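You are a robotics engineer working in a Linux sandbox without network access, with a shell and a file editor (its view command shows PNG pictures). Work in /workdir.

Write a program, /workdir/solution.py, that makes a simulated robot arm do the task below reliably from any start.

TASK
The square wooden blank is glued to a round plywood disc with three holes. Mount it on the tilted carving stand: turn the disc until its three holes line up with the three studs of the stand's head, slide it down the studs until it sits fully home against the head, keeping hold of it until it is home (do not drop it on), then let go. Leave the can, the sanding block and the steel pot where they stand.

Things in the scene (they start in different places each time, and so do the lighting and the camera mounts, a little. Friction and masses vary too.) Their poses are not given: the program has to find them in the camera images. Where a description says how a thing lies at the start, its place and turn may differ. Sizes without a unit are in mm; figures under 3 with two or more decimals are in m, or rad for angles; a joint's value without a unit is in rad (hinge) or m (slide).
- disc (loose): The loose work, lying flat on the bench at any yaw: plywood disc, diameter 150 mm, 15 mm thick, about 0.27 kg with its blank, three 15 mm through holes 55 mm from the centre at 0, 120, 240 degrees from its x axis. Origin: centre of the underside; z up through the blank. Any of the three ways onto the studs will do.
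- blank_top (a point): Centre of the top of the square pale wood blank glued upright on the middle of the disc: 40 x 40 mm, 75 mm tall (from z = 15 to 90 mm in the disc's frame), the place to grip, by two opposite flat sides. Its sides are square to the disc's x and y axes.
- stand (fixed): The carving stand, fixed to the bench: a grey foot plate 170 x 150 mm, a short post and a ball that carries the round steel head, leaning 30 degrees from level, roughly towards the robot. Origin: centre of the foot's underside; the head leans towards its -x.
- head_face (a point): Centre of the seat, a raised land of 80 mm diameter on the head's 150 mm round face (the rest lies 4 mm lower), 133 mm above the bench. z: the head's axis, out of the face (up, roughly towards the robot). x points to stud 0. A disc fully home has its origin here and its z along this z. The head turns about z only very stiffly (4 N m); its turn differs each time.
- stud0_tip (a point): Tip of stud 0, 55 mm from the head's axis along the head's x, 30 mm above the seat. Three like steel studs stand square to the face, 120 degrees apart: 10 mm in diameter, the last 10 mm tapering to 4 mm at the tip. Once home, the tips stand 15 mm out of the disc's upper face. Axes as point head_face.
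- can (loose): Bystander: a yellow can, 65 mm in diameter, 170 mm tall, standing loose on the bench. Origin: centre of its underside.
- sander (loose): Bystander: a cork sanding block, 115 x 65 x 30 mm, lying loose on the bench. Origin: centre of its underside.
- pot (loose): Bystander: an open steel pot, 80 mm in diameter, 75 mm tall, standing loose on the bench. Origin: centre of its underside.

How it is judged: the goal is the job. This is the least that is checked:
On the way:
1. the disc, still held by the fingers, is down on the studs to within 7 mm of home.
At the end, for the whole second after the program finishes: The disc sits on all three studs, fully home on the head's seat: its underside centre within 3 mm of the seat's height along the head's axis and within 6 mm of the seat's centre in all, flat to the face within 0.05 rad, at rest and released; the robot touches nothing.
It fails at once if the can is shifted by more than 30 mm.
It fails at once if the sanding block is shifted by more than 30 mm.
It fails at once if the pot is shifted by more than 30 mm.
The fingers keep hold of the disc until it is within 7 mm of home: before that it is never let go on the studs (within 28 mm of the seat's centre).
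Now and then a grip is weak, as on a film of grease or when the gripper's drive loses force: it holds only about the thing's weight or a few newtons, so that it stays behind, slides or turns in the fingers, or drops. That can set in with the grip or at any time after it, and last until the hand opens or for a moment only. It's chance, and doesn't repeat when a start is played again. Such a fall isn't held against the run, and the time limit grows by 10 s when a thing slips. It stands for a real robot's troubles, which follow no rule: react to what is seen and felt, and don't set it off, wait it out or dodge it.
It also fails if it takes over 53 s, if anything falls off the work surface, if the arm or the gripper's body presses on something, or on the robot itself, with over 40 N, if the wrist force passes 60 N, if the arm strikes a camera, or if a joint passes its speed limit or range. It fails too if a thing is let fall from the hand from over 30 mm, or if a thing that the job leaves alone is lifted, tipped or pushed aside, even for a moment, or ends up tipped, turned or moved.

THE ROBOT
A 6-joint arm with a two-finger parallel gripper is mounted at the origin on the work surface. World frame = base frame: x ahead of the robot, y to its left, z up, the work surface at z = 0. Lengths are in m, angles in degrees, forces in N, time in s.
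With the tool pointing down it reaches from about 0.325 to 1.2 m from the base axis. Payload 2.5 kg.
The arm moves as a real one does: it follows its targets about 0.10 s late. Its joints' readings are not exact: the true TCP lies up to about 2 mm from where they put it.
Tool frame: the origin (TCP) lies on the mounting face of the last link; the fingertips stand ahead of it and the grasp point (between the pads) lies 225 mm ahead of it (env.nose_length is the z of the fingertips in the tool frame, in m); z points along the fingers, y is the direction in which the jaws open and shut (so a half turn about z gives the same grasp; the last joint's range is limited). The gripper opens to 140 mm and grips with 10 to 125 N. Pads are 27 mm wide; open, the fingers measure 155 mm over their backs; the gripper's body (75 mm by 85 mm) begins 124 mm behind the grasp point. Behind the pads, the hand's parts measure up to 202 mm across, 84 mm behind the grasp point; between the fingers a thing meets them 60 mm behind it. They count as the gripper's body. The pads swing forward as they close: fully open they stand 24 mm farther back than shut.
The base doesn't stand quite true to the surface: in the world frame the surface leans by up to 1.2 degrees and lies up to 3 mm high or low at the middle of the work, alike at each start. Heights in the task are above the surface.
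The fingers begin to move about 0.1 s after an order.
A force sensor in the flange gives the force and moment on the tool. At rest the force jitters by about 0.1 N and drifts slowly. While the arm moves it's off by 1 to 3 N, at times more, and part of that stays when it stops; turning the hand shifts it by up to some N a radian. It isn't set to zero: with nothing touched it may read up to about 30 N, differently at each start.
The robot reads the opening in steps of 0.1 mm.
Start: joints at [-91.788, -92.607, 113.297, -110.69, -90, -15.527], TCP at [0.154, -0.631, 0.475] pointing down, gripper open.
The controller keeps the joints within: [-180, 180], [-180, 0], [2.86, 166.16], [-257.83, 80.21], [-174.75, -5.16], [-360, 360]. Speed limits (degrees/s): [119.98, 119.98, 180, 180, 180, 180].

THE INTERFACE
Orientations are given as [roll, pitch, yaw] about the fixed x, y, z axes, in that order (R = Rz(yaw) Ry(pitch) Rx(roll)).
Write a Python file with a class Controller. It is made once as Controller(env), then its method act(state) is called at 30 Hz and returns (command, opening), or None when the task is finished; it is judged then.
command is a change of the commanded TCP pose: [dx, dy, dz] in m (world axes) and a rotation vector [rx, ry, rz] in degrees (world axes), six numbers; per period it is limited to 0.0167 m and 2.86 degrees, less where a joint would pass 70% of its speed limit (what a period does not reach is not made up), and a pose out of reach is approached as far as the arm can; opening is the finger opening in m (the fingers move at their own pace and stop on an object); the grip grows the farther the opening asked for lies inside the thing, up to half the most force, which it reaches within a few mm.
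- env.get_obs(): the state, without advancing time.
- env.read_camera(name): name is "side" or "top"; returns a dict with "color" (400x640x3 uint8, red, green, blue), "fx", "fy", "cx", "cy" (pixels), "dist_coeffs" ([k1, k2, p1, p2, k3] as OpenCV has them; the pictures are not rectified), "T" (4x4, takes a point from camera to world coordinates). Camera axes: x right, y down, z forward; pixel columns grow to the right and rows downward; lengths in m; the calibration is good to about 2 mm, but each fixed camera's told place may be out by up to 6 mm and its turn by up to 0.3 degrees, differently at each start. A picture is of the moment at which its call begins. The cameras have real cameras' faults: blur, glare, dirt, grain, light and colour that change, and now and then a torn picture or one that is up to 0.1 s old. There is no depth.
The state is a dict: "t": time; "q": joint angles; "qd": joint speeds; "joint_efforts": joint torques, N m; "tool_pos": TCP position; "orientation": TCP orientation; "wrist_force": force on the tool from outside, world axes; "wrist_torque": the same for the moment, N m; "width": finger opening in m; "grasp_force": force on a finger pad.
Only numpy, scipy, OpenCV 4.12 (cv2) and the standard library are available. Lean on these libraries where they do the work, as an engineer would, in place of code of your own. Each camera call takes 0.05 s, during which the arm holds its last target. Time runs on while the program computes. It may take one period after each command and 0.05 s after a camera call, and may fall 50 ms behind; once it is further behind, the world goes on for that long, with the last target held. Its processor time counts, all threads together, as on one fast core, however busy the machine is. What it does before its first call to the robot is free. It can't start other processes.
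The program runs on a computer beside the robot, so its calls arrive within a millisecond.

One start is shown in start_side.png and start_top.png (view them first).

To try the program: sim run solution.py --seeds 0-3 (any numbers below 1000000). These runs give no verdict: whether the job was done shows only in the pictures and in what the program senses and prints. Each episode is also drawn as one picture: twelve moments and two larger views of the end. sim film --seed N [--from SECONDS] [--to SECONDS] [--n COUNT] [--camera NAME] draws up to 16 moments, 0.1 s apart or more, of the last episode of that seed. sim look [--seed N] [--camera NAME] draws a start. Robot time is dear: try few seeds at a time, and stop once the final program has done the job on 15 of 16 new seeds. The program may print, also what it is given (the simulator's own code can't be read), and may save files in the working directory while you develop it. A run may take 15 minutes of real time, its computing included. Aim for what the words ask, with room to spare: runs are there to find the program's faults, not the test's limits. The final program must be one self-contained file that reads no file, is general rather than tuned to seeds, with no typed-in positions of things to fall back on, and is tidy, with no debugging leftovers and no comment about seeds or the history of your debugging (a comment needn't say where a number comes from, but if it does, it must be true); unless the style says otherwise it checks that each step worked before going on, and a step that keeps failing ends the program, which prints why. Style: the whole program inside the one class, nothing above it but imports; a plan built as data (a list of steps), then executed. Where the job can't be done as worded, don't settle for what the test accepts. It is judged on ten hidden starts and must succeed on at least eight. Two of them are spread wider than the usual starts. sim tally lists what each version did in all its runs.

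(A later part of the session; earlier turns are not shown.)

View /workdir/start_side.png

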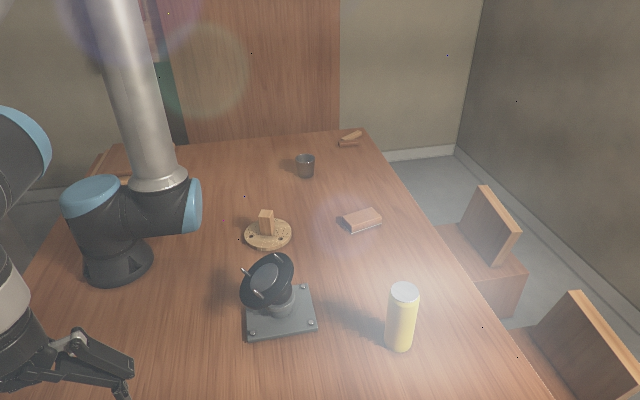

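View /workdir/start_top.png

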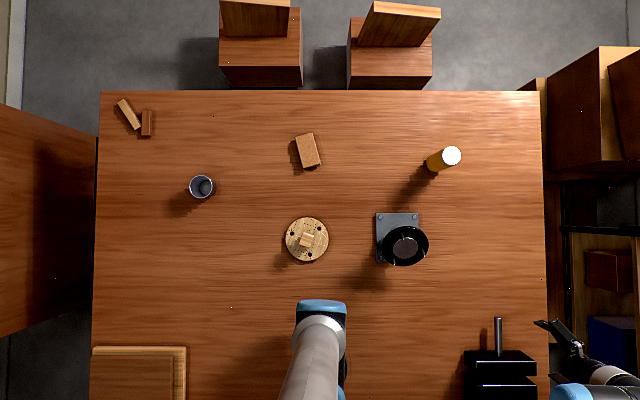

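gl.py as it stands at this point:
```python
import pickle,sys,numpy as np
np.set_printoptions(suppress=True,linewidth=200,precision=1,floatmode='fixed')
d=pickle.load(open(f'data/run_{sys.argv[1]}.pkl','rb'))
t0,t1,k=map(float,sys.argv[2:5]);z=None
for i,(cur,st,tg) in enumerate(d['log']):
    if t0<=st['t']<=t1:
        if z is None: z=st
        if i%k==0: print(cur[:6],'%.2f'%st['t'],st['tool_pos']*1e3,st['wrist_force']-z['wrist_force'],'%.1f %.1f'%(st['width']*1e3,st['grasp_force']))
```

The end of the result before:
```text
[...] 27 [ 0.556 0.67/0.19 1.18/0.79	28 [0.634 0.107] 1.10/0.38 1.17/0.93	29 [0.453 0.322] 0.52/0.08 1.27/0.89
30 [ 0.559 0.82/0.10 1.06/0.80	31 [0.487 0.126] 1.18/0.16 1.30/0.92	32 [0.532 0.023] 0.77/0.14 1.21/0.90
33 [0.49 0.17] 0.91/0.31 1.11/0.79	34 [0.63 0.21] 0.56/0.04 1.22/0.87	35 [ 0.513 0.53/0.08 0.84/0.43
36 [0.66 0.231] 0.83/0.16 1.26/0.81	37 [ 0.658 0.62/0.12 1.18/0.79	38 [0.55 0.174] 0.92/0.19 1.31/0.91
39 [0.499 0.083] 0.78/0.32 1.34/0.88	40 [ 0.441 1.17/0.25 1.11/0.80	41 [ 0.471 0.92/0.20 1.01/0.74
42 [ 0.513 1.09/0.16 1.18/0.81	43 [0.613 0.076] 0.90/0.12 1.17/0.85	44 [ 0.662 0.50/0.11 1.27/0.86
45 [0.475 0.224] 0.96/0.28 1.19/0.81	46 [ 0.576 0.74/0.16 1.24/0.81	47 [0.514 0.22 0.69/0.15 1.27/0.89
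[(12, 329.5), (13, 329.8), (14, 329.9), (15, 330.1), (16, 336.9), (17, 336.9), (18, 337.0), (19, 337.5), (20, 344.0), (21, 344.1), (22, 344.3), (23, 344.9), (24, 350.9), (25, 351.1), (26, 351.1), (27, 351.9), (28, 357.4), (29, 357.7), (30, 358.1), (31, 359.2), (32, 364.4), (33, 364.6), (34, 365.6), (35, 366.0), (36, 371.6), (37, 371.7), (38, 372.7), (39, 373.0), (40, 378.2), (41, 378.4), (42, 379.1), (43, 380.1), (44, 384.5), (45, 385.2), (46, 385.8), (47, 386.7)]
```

```bash
cd /workdir; sim run dev.py --seeds 128-131 | grep -v drawn
```

```text
seed 128: ran (27.7 s, 2.2 s of it while the program computed)
  peaks (forces smoothed over 0.04 s; joint_speed as a share of its limit): {'wrist_N': 8.7, 'joint_speed': 0.52}
  printed:
         fit stand [441.  -73.4] [-3.6] [0.85, 0.8, 0.78, 0.57]
     find_stand  0.0-1.1 w140.0 gf0 
         fit lying [563.3  96.3] [72.7] [0.75, 0.61]
     find_disc   1.1-1.7 w140.0 gf0 
     reach       1.7-5.9 w85.0 gf0 
     lower       5.9-7.3 w85.0 gf0 
     grip        7.3-7.8 w39.1 gf62 
         fit held [ 0.  -0.3 -1.2] [-0.  -0.2 -0. ] [0.68, 0.67]
     test_lift   7.8-9.3 w39.1 gf62 
     lift        9.3-10.6 w39.1 gf62 
         fit held [-2.1  0.   0.3] [-0.1 -0.3  0. ] [0.67, 0.66]
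     carry       10.6-14.8 w39.1 gf62 seat [ 0.2  0.1 49.9]
         fit held [-2.1  0.   0. ] [-0.  -0.3  0. ] [0.68, 0.64]
     aim         14.8-15.7 w39.1 gf62 seat [ 0.5  0.3 49.6]
         fit held [-1.6  0.2 -0.1] [-0.  -0.3  0. ] [0.67, 0.67]
     slide_home  15.7-23.6 w39.1 gf63 seat [0.3 0.4 1.6]
     let_go      23.6-24.0 w64.0 gf0 
     clear_stand 24.0-25.8 w64.0 gf0 
         fit perched [1.2 2.8 0.9] [  0.1  -0.2 239. ] [0.54, 0.57]
     inspect     25.8-26.4 w64.0 gf0 
    The disc is home and released.
    tag 55285_-239
seed 129: ran (29.37 s, 2.17 s of it while the program computed)
  peaks (forces smoothed over 0.04 s; joint_speed as a share of its limit): {'wrist_N': 7.88, 'joint_speed': 0.33}
  printed:
         fit stand [ 471.3 -176.5] [15.8] [0.8, 0.8, 0.69, 0.75]
     find_stand  0.0-1.1 w140.0 gf0 
         fit lying [405.6 248.4] [316.2] [0.73, 0.58]
     find_disc   1.1-1.7 w140.0 gf0 
     reach       1.7-6.3 w85.0 gf0 
     lower       6.3-7.8 w85.0 gf0 
     grip        7.8-8.2 w39.1 gf61 
         fit held [-1.6  0.3  2.3] [ 0.  -0.5  0. ] [0.87, 0.61]
     test_lift   8.2-9.7 w39.1 gf62 
     lift        9.7-11.0 w39.1 gf62 
         fit held [-8.6 -0.1  3.1] [ 0.1 -0.7  0. ] [0.65, 0.69]
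     carry       11.0-16.6 w39.1 gf62 seat [ 0.4  0.1 49.9]
         fit held [-8.1 -0.2  2.9] [ 0.  -0.6  0. ] [0.65, 0.71]
     aim         16.6-17.4 w39.1 gf62 seat [ 0.3  0.5 49.5]
         fit held [-8.4 -0.2  3. ] [ 0.  -0.6  0. ] [0.63, 0.68]
     slide_home  17.4-25.3 w39.1 gf63 seat [0.1 0.3 2.2]
     let_go      25.3-25.6 w64.0 gf0 
     clear_stand 25.6-27.5 w64.0 gf0 
         fit perched [-0.7  2.6  1.7] [1.2 0.2 1. ] [0.46, 0.68]
     inspect     27.5-28.1 w64.0 gf0 
    The disc is home and released.
    tag 54993_-481
seed 130: ran (28.72 s, 2.22 s of it while the program computed)
  peaks (forces smoothed over 0.04 s; joint_speed as a share of its limit): {'wrist_N': 10.71, 'joint_speed': 0.32}
  printed:
         fit stand [ 513.3 -263.9] [-3.4] [0.81, 0.81, 0.76, 0.7]
     find_stand  0.0-1.1 w140.0 gf0 
         fit lying [439.6  12.2] [24.9] [0.76, 0.61]
     find_disc   1.1-1.8 w140.0 gf0 
     reach       1.8-5.6 w85.0 gf0 
     lower       5.6-7.0 w85.0 gf0 
     grip        7.0-7.5 w39.1 gf62 
         fit held [-0.3 -0.1  1. ] [ 0.  -0.4 -0. ] [0.88, 0.68]
     test_lift   7.5-8.9 w39.1 gf62 
     lift        8.9-10.2 w39.1 gf62 
         fit held [-3.   0.4  2. ] [ 0.1 -0.1  0. ] [0.66, 0.61]
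     carry       10.2-15.8 w39.1 gf62 seat [ 0.1  0.4 49.9]
         fit held [-3.   0.4  1.7] [ 0.  -0.1  0. ] [0.68, 0.6]
     aim         15.8-16.7 w39.1 gf62 seat [-0.   0.6 49.6]
         fit held [-2.9  0.3  1.6] [ 0. -0.  0.] [0.67, 0.62]
     slide_home  16.7-24.6 w39.1 gf64 seat [-0.2  0.3  1.8]
     let_go      24.6-25.0 w64.0 gf0 
     clear_stand 25.0-26.9 w64.0 gf0 
         fit perched [-1.6  1.3  1.5] [  0.9   0.6 120.2] [0.5, 0.59]
     inspect     26.9-27.4 w64.0 gf0 
    The disc is home and released.
    tag 52533_-2209
seed 131: ran (26.48 s, 2.22 s of it while the program computed)
  peaks (forces smoothed over 0.04 s; joint_speed as a share of its limit): {'wrist_N': 13.14, 'joint_speed': 0.31}
  printed:
         fit stand [612.7  74.2] [-13.9] [0.82, 0.8, 0.63, 0.7]
     find_stand  0.0-1.1 w140.0 gf0 
         fit lying [543.9 -97.9] [134.] [0.8, 0.6]
     find_disc   1.1-1.8 w140.0 gf0 
     reach       1.8-5.4 w85.0 gf0 
     lower       5.4-6.9 w85.0 gf0 
     grip        6.9-7.3 w39.1 gf61 
         fit held [-0.1 -0.5  0.3] [-0.  -0.2 -0. ] [0.72, 0.77]
     test_lift   7.3-8.8 w39.1 gf62 
     lift        8.8-10.1 w39.1 gf62 
         fit held [-0.2 -0.4  1.5] [-0.  -0.2  0. ] [0.72, 0.54]
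     carry       10.1-13.4 w39.1 gf62 seat [-0.4  0.3 49.9]
         fit held [-0.1 -0.5  1.6] [-0.  -0.1 -0. ] [0.7, 0.57]
     aim         13.4-14.3 w39.1 gf62 seat [-0.4  0.7 49.6]
         fit held [-0.1 -0.6  1.6] [-0.   0.2 -0. ] [0.69, 0.51]
     slide_home  14.3-22.4 w39.1 gf63 seat [-0.2  0.8  1.1]
     let_go      22.4-22.8 w64.0 gf0 
     clear_stand 22.8-24.6 w64.0 gf0 
         fit perched [-1.8  2.1  0.7] [  0.7   0.2 119.6] [0.57, 0.5]
     inspect     24.6-25.2 w64.0 gf0 
    The disc is home and released.
    tag 51731_-3159
4 run
```

```bash
cd /workdir; cat > inj.py <<'E'

Dev=Controller
class Controller(Dev):
    done=set();n=0
    def act(s,st):
        s.n=s.n+1 if s.cur==getattr(s,'prev',None) else 0; s.prev=s.cur
        if 'weaklift' in MODE and s.cur=='lift' and s.n==18 and 'w' not in s.done: s.done.add('w'); st=dict(st,grasp_force=20.)
        r=super().act(st)
        if r is None: return r
        for m,step,n0,dur,op in (('dropswing','carry',35,12,.05),('drophover','slide_home',1,15,.046),('slide','carry',30,2,.0405)):
            if m in MODE and m not in s.done and s.cur==step and s.n==n0: s.done.add(m); s.left=dur; s.op=op
        if getattr(s,'left',0)>0: s.left-=1; return r[0],s.op
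        return r
    def slide_home(s):
        if 'misaim' in MODE and 'm' not in s.done: s.done.add('m'); s.est['held']=s.est['held']+[.009,0,0,0,0,0]
        yield from super().slide_home()
    def aim(s):
        yield from super().aim()
        if 'putback' in MODE and 'p' not in s.done: s.done.add('p'); raise s.Trouble('injected')
E
i=132; for m in "weaklift misaim" putback dropswing drophover; do (cat dev.py inj.py; echo "MODE='$m'.split()") > inj_$i.py; echo "=== $m"; sim run inj_$i.py --seeds $i | grep -v 'fit stand'; i=$((i+1)); done
```

```text
=== weaklift misaim
seed 132: ran (41.98 s, 3.38 s of it while the program computed)
  peaks (forces smoothed over 0.04 s; joint_speed as a share of its limit): {'wrist_N': 12.35, 'joint_speed': 0.56}
  printed:
     find_stand  0.0-1.1 w140.0 gf0 
         fit lying [440.2 126.4] [33.6] [0.78, 0.61]
     find_disc   1.1-1.8 w140.0 gf0 
     reach       1.8-5.9 w85.0 gf0 
     lower       5.9-7.4 w85.0 gf0 
     grip        7.4-7.8 w39.1 gf62 
         fit held [-1.3 -0.4  1.5] [-0.  -0.8  0. ] [0.84, 0.64]
     test_lift   7.8-9.3 w39.1 gf62 
     lift        9.3-10.0 w39.1 gf62 
    10.0 s, lift: the grip has gone weak
         fit held [-1.1 -0.3  2.1] [-0.  -0.8 -0. ] [0.83, 0.63]
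     open_up     14.6-15.0 w85.0 gf0 
     put_back    10.0-15.0 w85.0 gf0 
     lower       15.0-15.5 w85.0 gf0 
     grip        15.5-16.0 w39.1 gf62 
         fit held [-1.3 -0.4  1.8] [-0.  -0.8  0. ] [0.83, 0.65]
     test_lift   16.0-17.4 w39.1 gf62 
     lift        17.4-18.8 w39.1 gf62 
         fit held [-1.3  0.3  1.9] [ 0.  -0.4 -0. ] [0.72, 0.76]
     carry       18.8-22.6 w39.1 gf62 seat [ 0.3  0.2 50. ]
         fit held [-1.3  0.3  1.7] [ 0.  -0.4 -0. ] [0.73, 0.76]
     aim         22.6-23.5 w39.1 gf62 seat [ 0.1  0.5 49.8]
         fit held [-1.2  0.2  1.7] [ 0.  -0.1 -0. ] [0.76, 0.78]
     slide_home  23.5-28.0 w39.1 gf63 seat [ 9.1  0.3 31.1]
    28.0 s, slide_home: the disc stopped 31 mm short of home
     back_off    28.0-29.0 w39.1 gf62 seat [ 9.3  0.4 49.6]
         fit held [-1.4  0.3  1.8] [-0.  -0.3 -0. ] [0.75, 0.75]
     aim         29.0-29.9 w39.1 gf62 seat [ 9.5  0.4 49.7]
         fit held [-1.5  0.2  1.8] [-0.   0.2  0. ] [0.71, 0.73]
     slide_home  29.9-37.9 w39.1 gf63 seat [0.3 0.6 2. ]
     let_go      37.9-38.2 w64.0 gf0 
     clear_stand 38.2-40.1 w64.0 gf0 
         fit perched [-0.3  2.8  1.8] [ 0.7 -0.7 -0.2] [0.55, 0.68]
     inspect     40.1-40.7 w64.0 gf0 
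    The disc is home and released.
    tag 52422_-449
seed 132 drawn, picture: /workdir/pics/film_61_132.png
1 run
=== putback
seed 133: ran (43.98 s, 3.25 s of it while the program computed)
  peaks (forces smoothed over 0.04 s; joint_speed as a share of its limit): {'wrist_N': 12.99, 'joint_speed': 0.35}
  printed:
     find_stand  0.0-1.1 w140.0 gf0 
         fit lying [ 450.3 -112.5] [299.6] [0.76, 0.64]
     find_disc   1.1-1.8 w140.0 gf0 
     reach       1.8-5.2 w85.0 gf0 
     lower       5.2-6.7 w85.0 gf0 
     grip        6.7-7.1 w39.2 gf61 
         fit held [-0.1 -0.2 -0.3] [-0.  -0.3 -0. ] [0.85, 0.68]
     test_lift   7.1-8.6 w39.2 gf61 
     lift        8.6-9.9 w39.2 gf61 
         fit held [-1.2  0.2 -0. ] [ 0.  -0.9  0. ] [0.72, 0.61]
     carry       9.9-13.7 w39.2 gf62 seat [-0.4  0.1 49.9]
         fit held [-1.   0.2 -0.4] [ 0.  -0.8  0. ] [0.73, 0.58]
     aim         13.7-14.6 w39.2 gf62 seat [-0.7  0.3 49.3]
    14.6 s, aim: injected
     clear_stand 14.6-15.7 w39.2 gf62 
         fit held [-0.2 -0.2 -0.1] [-0.  -0.3 -0. ] [0.88, 0.66]
     open_up     23.3-23.7 w85.0 gf0 
     put_back    14.6-23.7 w85.0 gf0 
     lower       23.7-24.2 w85.0 gf0 
     grip        24.2-24.7 w39.2 gf61 
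         fit held [-0.4 -0.1 -0.2] [-0.  -0.4 -0. ] [0.85, 0.67]
     test_lift   24.7-26.1 w39.2 gf61 
     lift        26.1-27.5 w39.2 gf61 
         fit held [-1.5  0.2 -0.2] [ 0.  -0.9  0. ] [0.71, 0.6]
     carry       27.5-31.3 w39.2 gf62 seat [-0.4  0.1 49.9]
         fit held [-1.1  0.2 -0.1] [ 0.  -0.6  0. ] [0.73, 0.59]
     aim         31.3-32.1 w39.2 gf62 seat [-0.5  0.3 49.7]
         fit held [-1.6  0.1 -0.5] [ 0.  -0.4  0. ] [0.68, 0.6]
     slide_home  32.1-39.9 w39.2 gf63 seat [-0.7  0.4  1.7]
     let_go      39.9-40.3 w64.0 gf0 
     clear_stand 40.3-42.1 w64.0 gf0 
         fit perched [-2.4  0.9  1. ] [ 0.1  0.9 -0.1] [0.57, 0.57]
     inspect     42.1-42.7 w64.0 gf0 
    The disc is home and released.
    tag 53099_-2284
seed 133 drawn, picture: /workdir/pics/film_62_133.png
1 run
=== dropswing
seed 134: ran (20.96 s, 2.49 s of it while the program computed)
  peaks (forces smoothed over 0.04 s; joint_speed as a share of its limit): {'wrist_N': 5.11, 'joint_speed': 0.43}
  printed:
     find_stand  0.0-1.1 w140.0 gf0 
         fit lying [595.8 177.1] [77.7] [0.75, 0.62]
     find_disc   1.1-1.7 w140.0 gf0 
     reach       1.7-6.2 w85.0 gf0 
     lower       6.2-7.6 w85.0 gf0 
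     grip        7.6-8.1 w39.1 gf62 
         fit held [-1.2  0.3  0.5] [-0.  -0.9 -0. ] [0.79, 0.63]
     test_lift   8.1-9.5 w39.1 gf62 
     lift        9.5-10.8 w39.1 gf62 
     carry       10.8-12.7 w25.0 gf0 seat [ -4.9 -36.8 109.6]
    12.7 s, carry: the disc is not in the fingers
     put_back    12.7-12.7 w25.0 gf0 
    12.7 s, put_back: the disc is not in the fingers
     open_up     12.7-13.3 w85.0 gf0 
     clear_stand 13.3-13.8 w85.0 gf0 
     clear_view  13.3-17.1 w85.0 gf0 
         fit lying [ 588.5 -115. ] [317.2] [0.08, 0.18]
         fit perched [-17.    3.2  -2.5] [-1.4  1.  22.8] [0.03, 0.26]
     find_disc   17.1-18.0 w85.0 gf0 
    18.0 s, find_disc: no upright disc in sight
         fit lying [ 592.4 -101. ] [322.9] [0.06, 0.16]
         fit perched [-17.    3.2  -2.5] [-1.6  1.1 23.8] [0.04, 0.26]
     find_disc   18.0-18.8 w85.0 gf0 
    18.8 s, find_disc: no upright disc in sight
         fit lying [ 592.1 -103.5] [196.7] [0.06, 0.18]
         fit perched [-17.7   2.9  -2. ] [-1.3  1.  27.6] [0.02, 0.26]
     find_disc   18.8-19.7 w85.0 gf0 
    19.7 s, find_disc: no upright disc in sight
    Giving up: find_disc keeps failing.
    tag 53541_-347
seed 134 drawn, picture: /workdir/pics/film_63_134.png
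1 run
=== drophover
seed 135: ran (29.65 s, 2.48 s of it while the program computed)
  peaks (forces smoothed over 0.04 s; joint_speed as a share of its limit): {'wrist_N': 29.57, 'joint_speed': 0.29}
  printed:
     find_stand  0.0-1.1 w140.0 gf0 
         fit lying [ 602.2 -185.6] [300.4] [0.75, 0.6]
     find_disc   1.1-1.8 w140.0 gf0 
     reach       1.8-5.3 w85.0 gf0 
     lower       5.3-6.7 w85.0 gf0 
     grip        6.7-7.2 w39.1 gf62 
         fit held [ 1.3 -0.4  1.6] [ 0.  -0.9  0. ] [0.38, 0.67]
     test_lift   7.2-8.6 w39.1 gf62 
     lift        8.6-9.9 w39.1 gf62 
         fit held [-0.9  0.1  2.4] [-0.  -0.3  0. ] [0.76, 0.65]
     carry       9.9-13.9 w39.1 gf62 seat [-0.3  0.2 50. ]
         fit held [-0.8  0.   2.2] [-0.  -0.2  0. ] [0.76, 0.64]
     aim         13.9-14.8 w39.1 gf62 seat [-0.5  0.2 49.6]
     slide_home  14.8-15.8 w36.9 gf62 seat [-0.1  0.  38. ]
    15.8 s, slide_home: the hand bumped into something
     back_off    15.8-16.5 w36.9 gf62 seat [-0.3  0.1 51.4]
         fit held [ -0.8  -0.1 -35.5] [-0.1  0.3 -0. ] [0.73, 0.66]
     aim         16.5-17.4 w36.9 gf62 seat [-1.5  0.8 14.1]
         fit held [ -1.2  -0.1 -35.2] [-0.1  0.7 -0. ] [0.74, 0.65]
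     slide_home  17.4-26.1 w36.9 gf62 seat [-0.   0.4  1.1]
     let_go      26.1-26.5 w64.0 gf0 
     clear_stand 26.5-27.8 w64.0 gf0 
         fit perched [-3.1  0.3  0.7] [ 0.7  0.4 -0.4] [0.54, 0.58]
     inspect     27.8-28.4 w64.0 gf0 
    The disc is home and released.
    tag 51504_-1444
seed 135 drawn, picture: /workdir/pics/film_64_135.png
1 run
```

View /workdir/pics/film_63_134.png

```bash
cd /workdir; sim film --seed 134 --from 11.7 --to 13.3 --n 16 --camera side; python3 gl.py 51504_-1444 14.7 17 2
```

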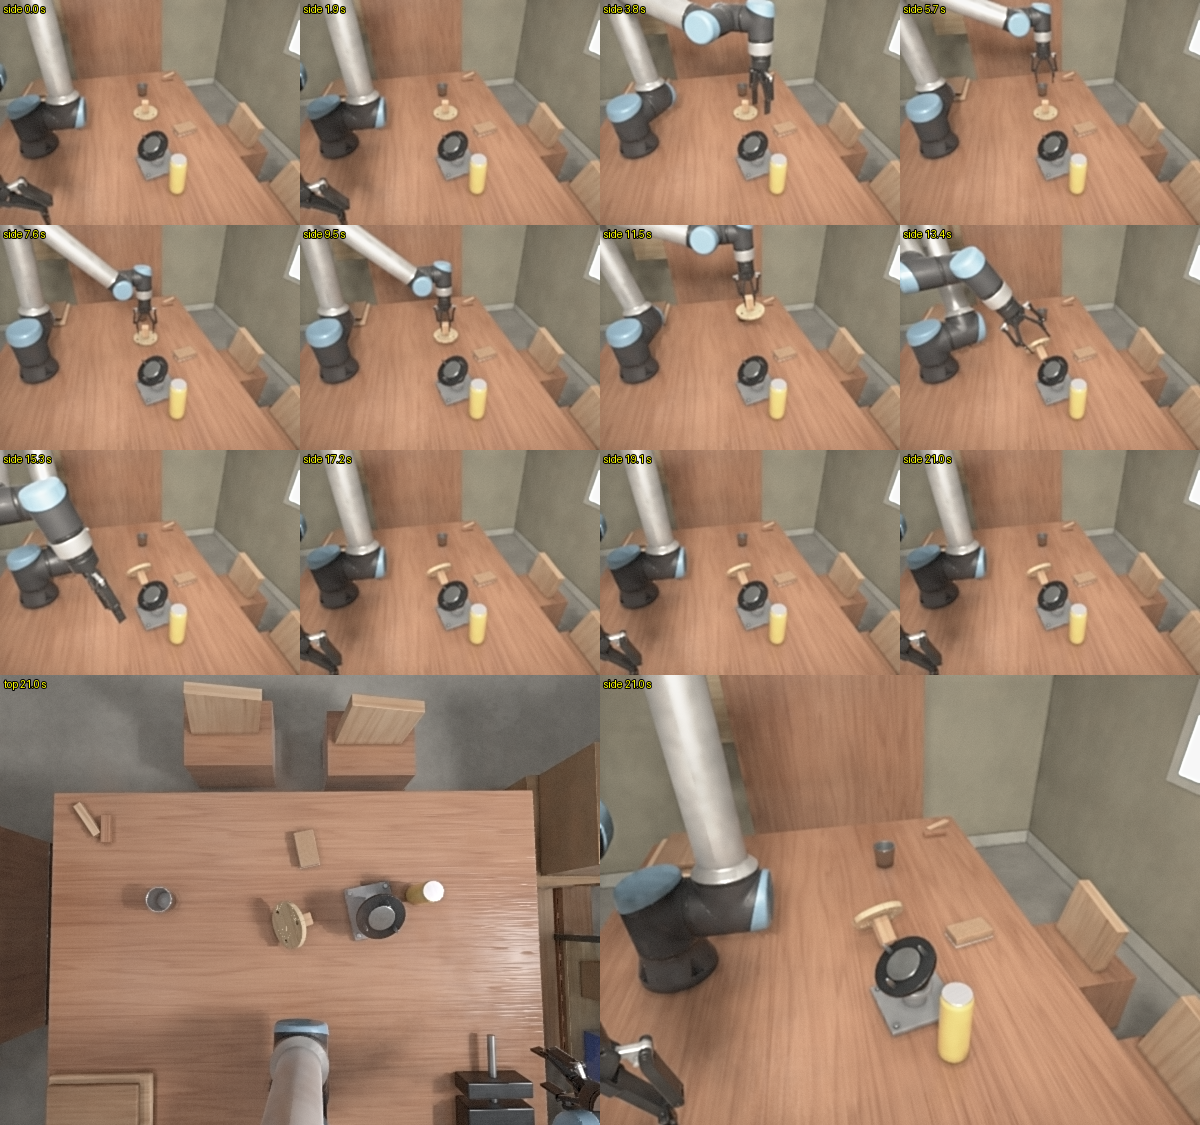

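```text
picture: /workdir/pics/part_0_134.png
slide_ 14.80 [331.4 146.9 415.0] [0.0 0.0 0.0] 39.1 61.8
slide_ 14.87 [331.4 146.9 414.9] [ 0.1 -0.3 -0.2] 39.1 61.8
slide_ 14.93 [331.5 146.9 414.8] [ 0.1 -0.4  0.3] 39.1 61.8
slide_ 15.00 [331.7 147.1 414.5] [0.5 0.7 2.6] 45.8 0.2
slide_ 15.07 [332.3 147.3 413.5] [-0.8 -0.6  1.3] 46.0 0.9
slide_ 15.13 [333.1 147.7 412.0] [-1.4  1.1  0.8] 46.0 0.8
slide_ 15.20 [334.2 148.2 410.2] [-0.9  1.3  2.2] 46.0 0.0
slide_ 15.27 [335.3 148.8 408.2] [-0.3  0.6  3.4] 46.0 0.0
slide_ 15.33 [336.3 149.2 406.5] [0.7 1.0 2.3] 46.0 0.0
slide_ 15.40 [336.9 149.6 405.3] [0.1 0.9 2.7] 46.0 0.0
slide_ 15.47 [337.3 149.7 404.6] [-1.5 -1.2  1.9] 40.1 0.9
slide_ 15.53 [337.6 149.8 405.1] [-21.0  -4.6  21.8] 37.0 61.4
slide_ 15.60 [337.6 149.8 405.1] [-22.4  -4.6  22.2] 37.0 61.5
slide_ 15.67 [337.5 149.8 405.1] [-11.6  -2.5  14.1] 37.0 60.5
slide_ 15.73 [337.3 149.7 405.1] [-0.0 -0.0  0.4] 36.9 61.5
back_o 15.80 [336.7 149.5 405.4] [-0.5 -0.3 -0.5] 36.9 61.5
back_o 15.87 [336.3 149.3 406.1] [-0.6  0.6  0.3] 36.9 61.5
back_o 15.93 [336.1 149.2 406.5] [-0.4 -0.3 -0.3] 36.9 61.5
back_o 16.00 [335.8 149.1 407.0] [-0.5  0.4 -0.2] 36.9 61.5
back_o 16.07 [335.1 148.9 408.1] [-0.3  1.0 -1.5] 36.9 61.5
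back_o 16.13 [334.2 148.5 409.8] [-1.0  1.0 -0.8] 36.9 61.5
back_o 16.20 [333.1 148.1 411.8] [ 0.3 -0.5 -0.3] 36.9 61.5
back_o 16.27 [332.0 147.7 413.8] [-0.2  0.9  0.0] 36.9 61.5
back_o 16.33 [331.2 147.4 415.3] [ 0.2  0.8 -0.5] 36.9 61.5
back_o 16.40 [330.7 147.2 416.2] [0.3 1.4 0.0] 36.9 61.5
aim 16.47 [330.5 147.2 416.6] [-0.1  0.6 -0.1] 36.9 61.5
aim 16.53 [330.4 147.1 416.7] [ 0.2  0.6 -0.0] 36.9 61.5
aim 16.60 [330.4 147.1 416.6] [ 0.0  0.9 -0.6] 36.9 61.5
slide_ 16.67 [330.4 147.1 416.6] [ 0.3  1.0 -0.6] 36.9 61.5
```

View /workdir/pics/part_0_134.png

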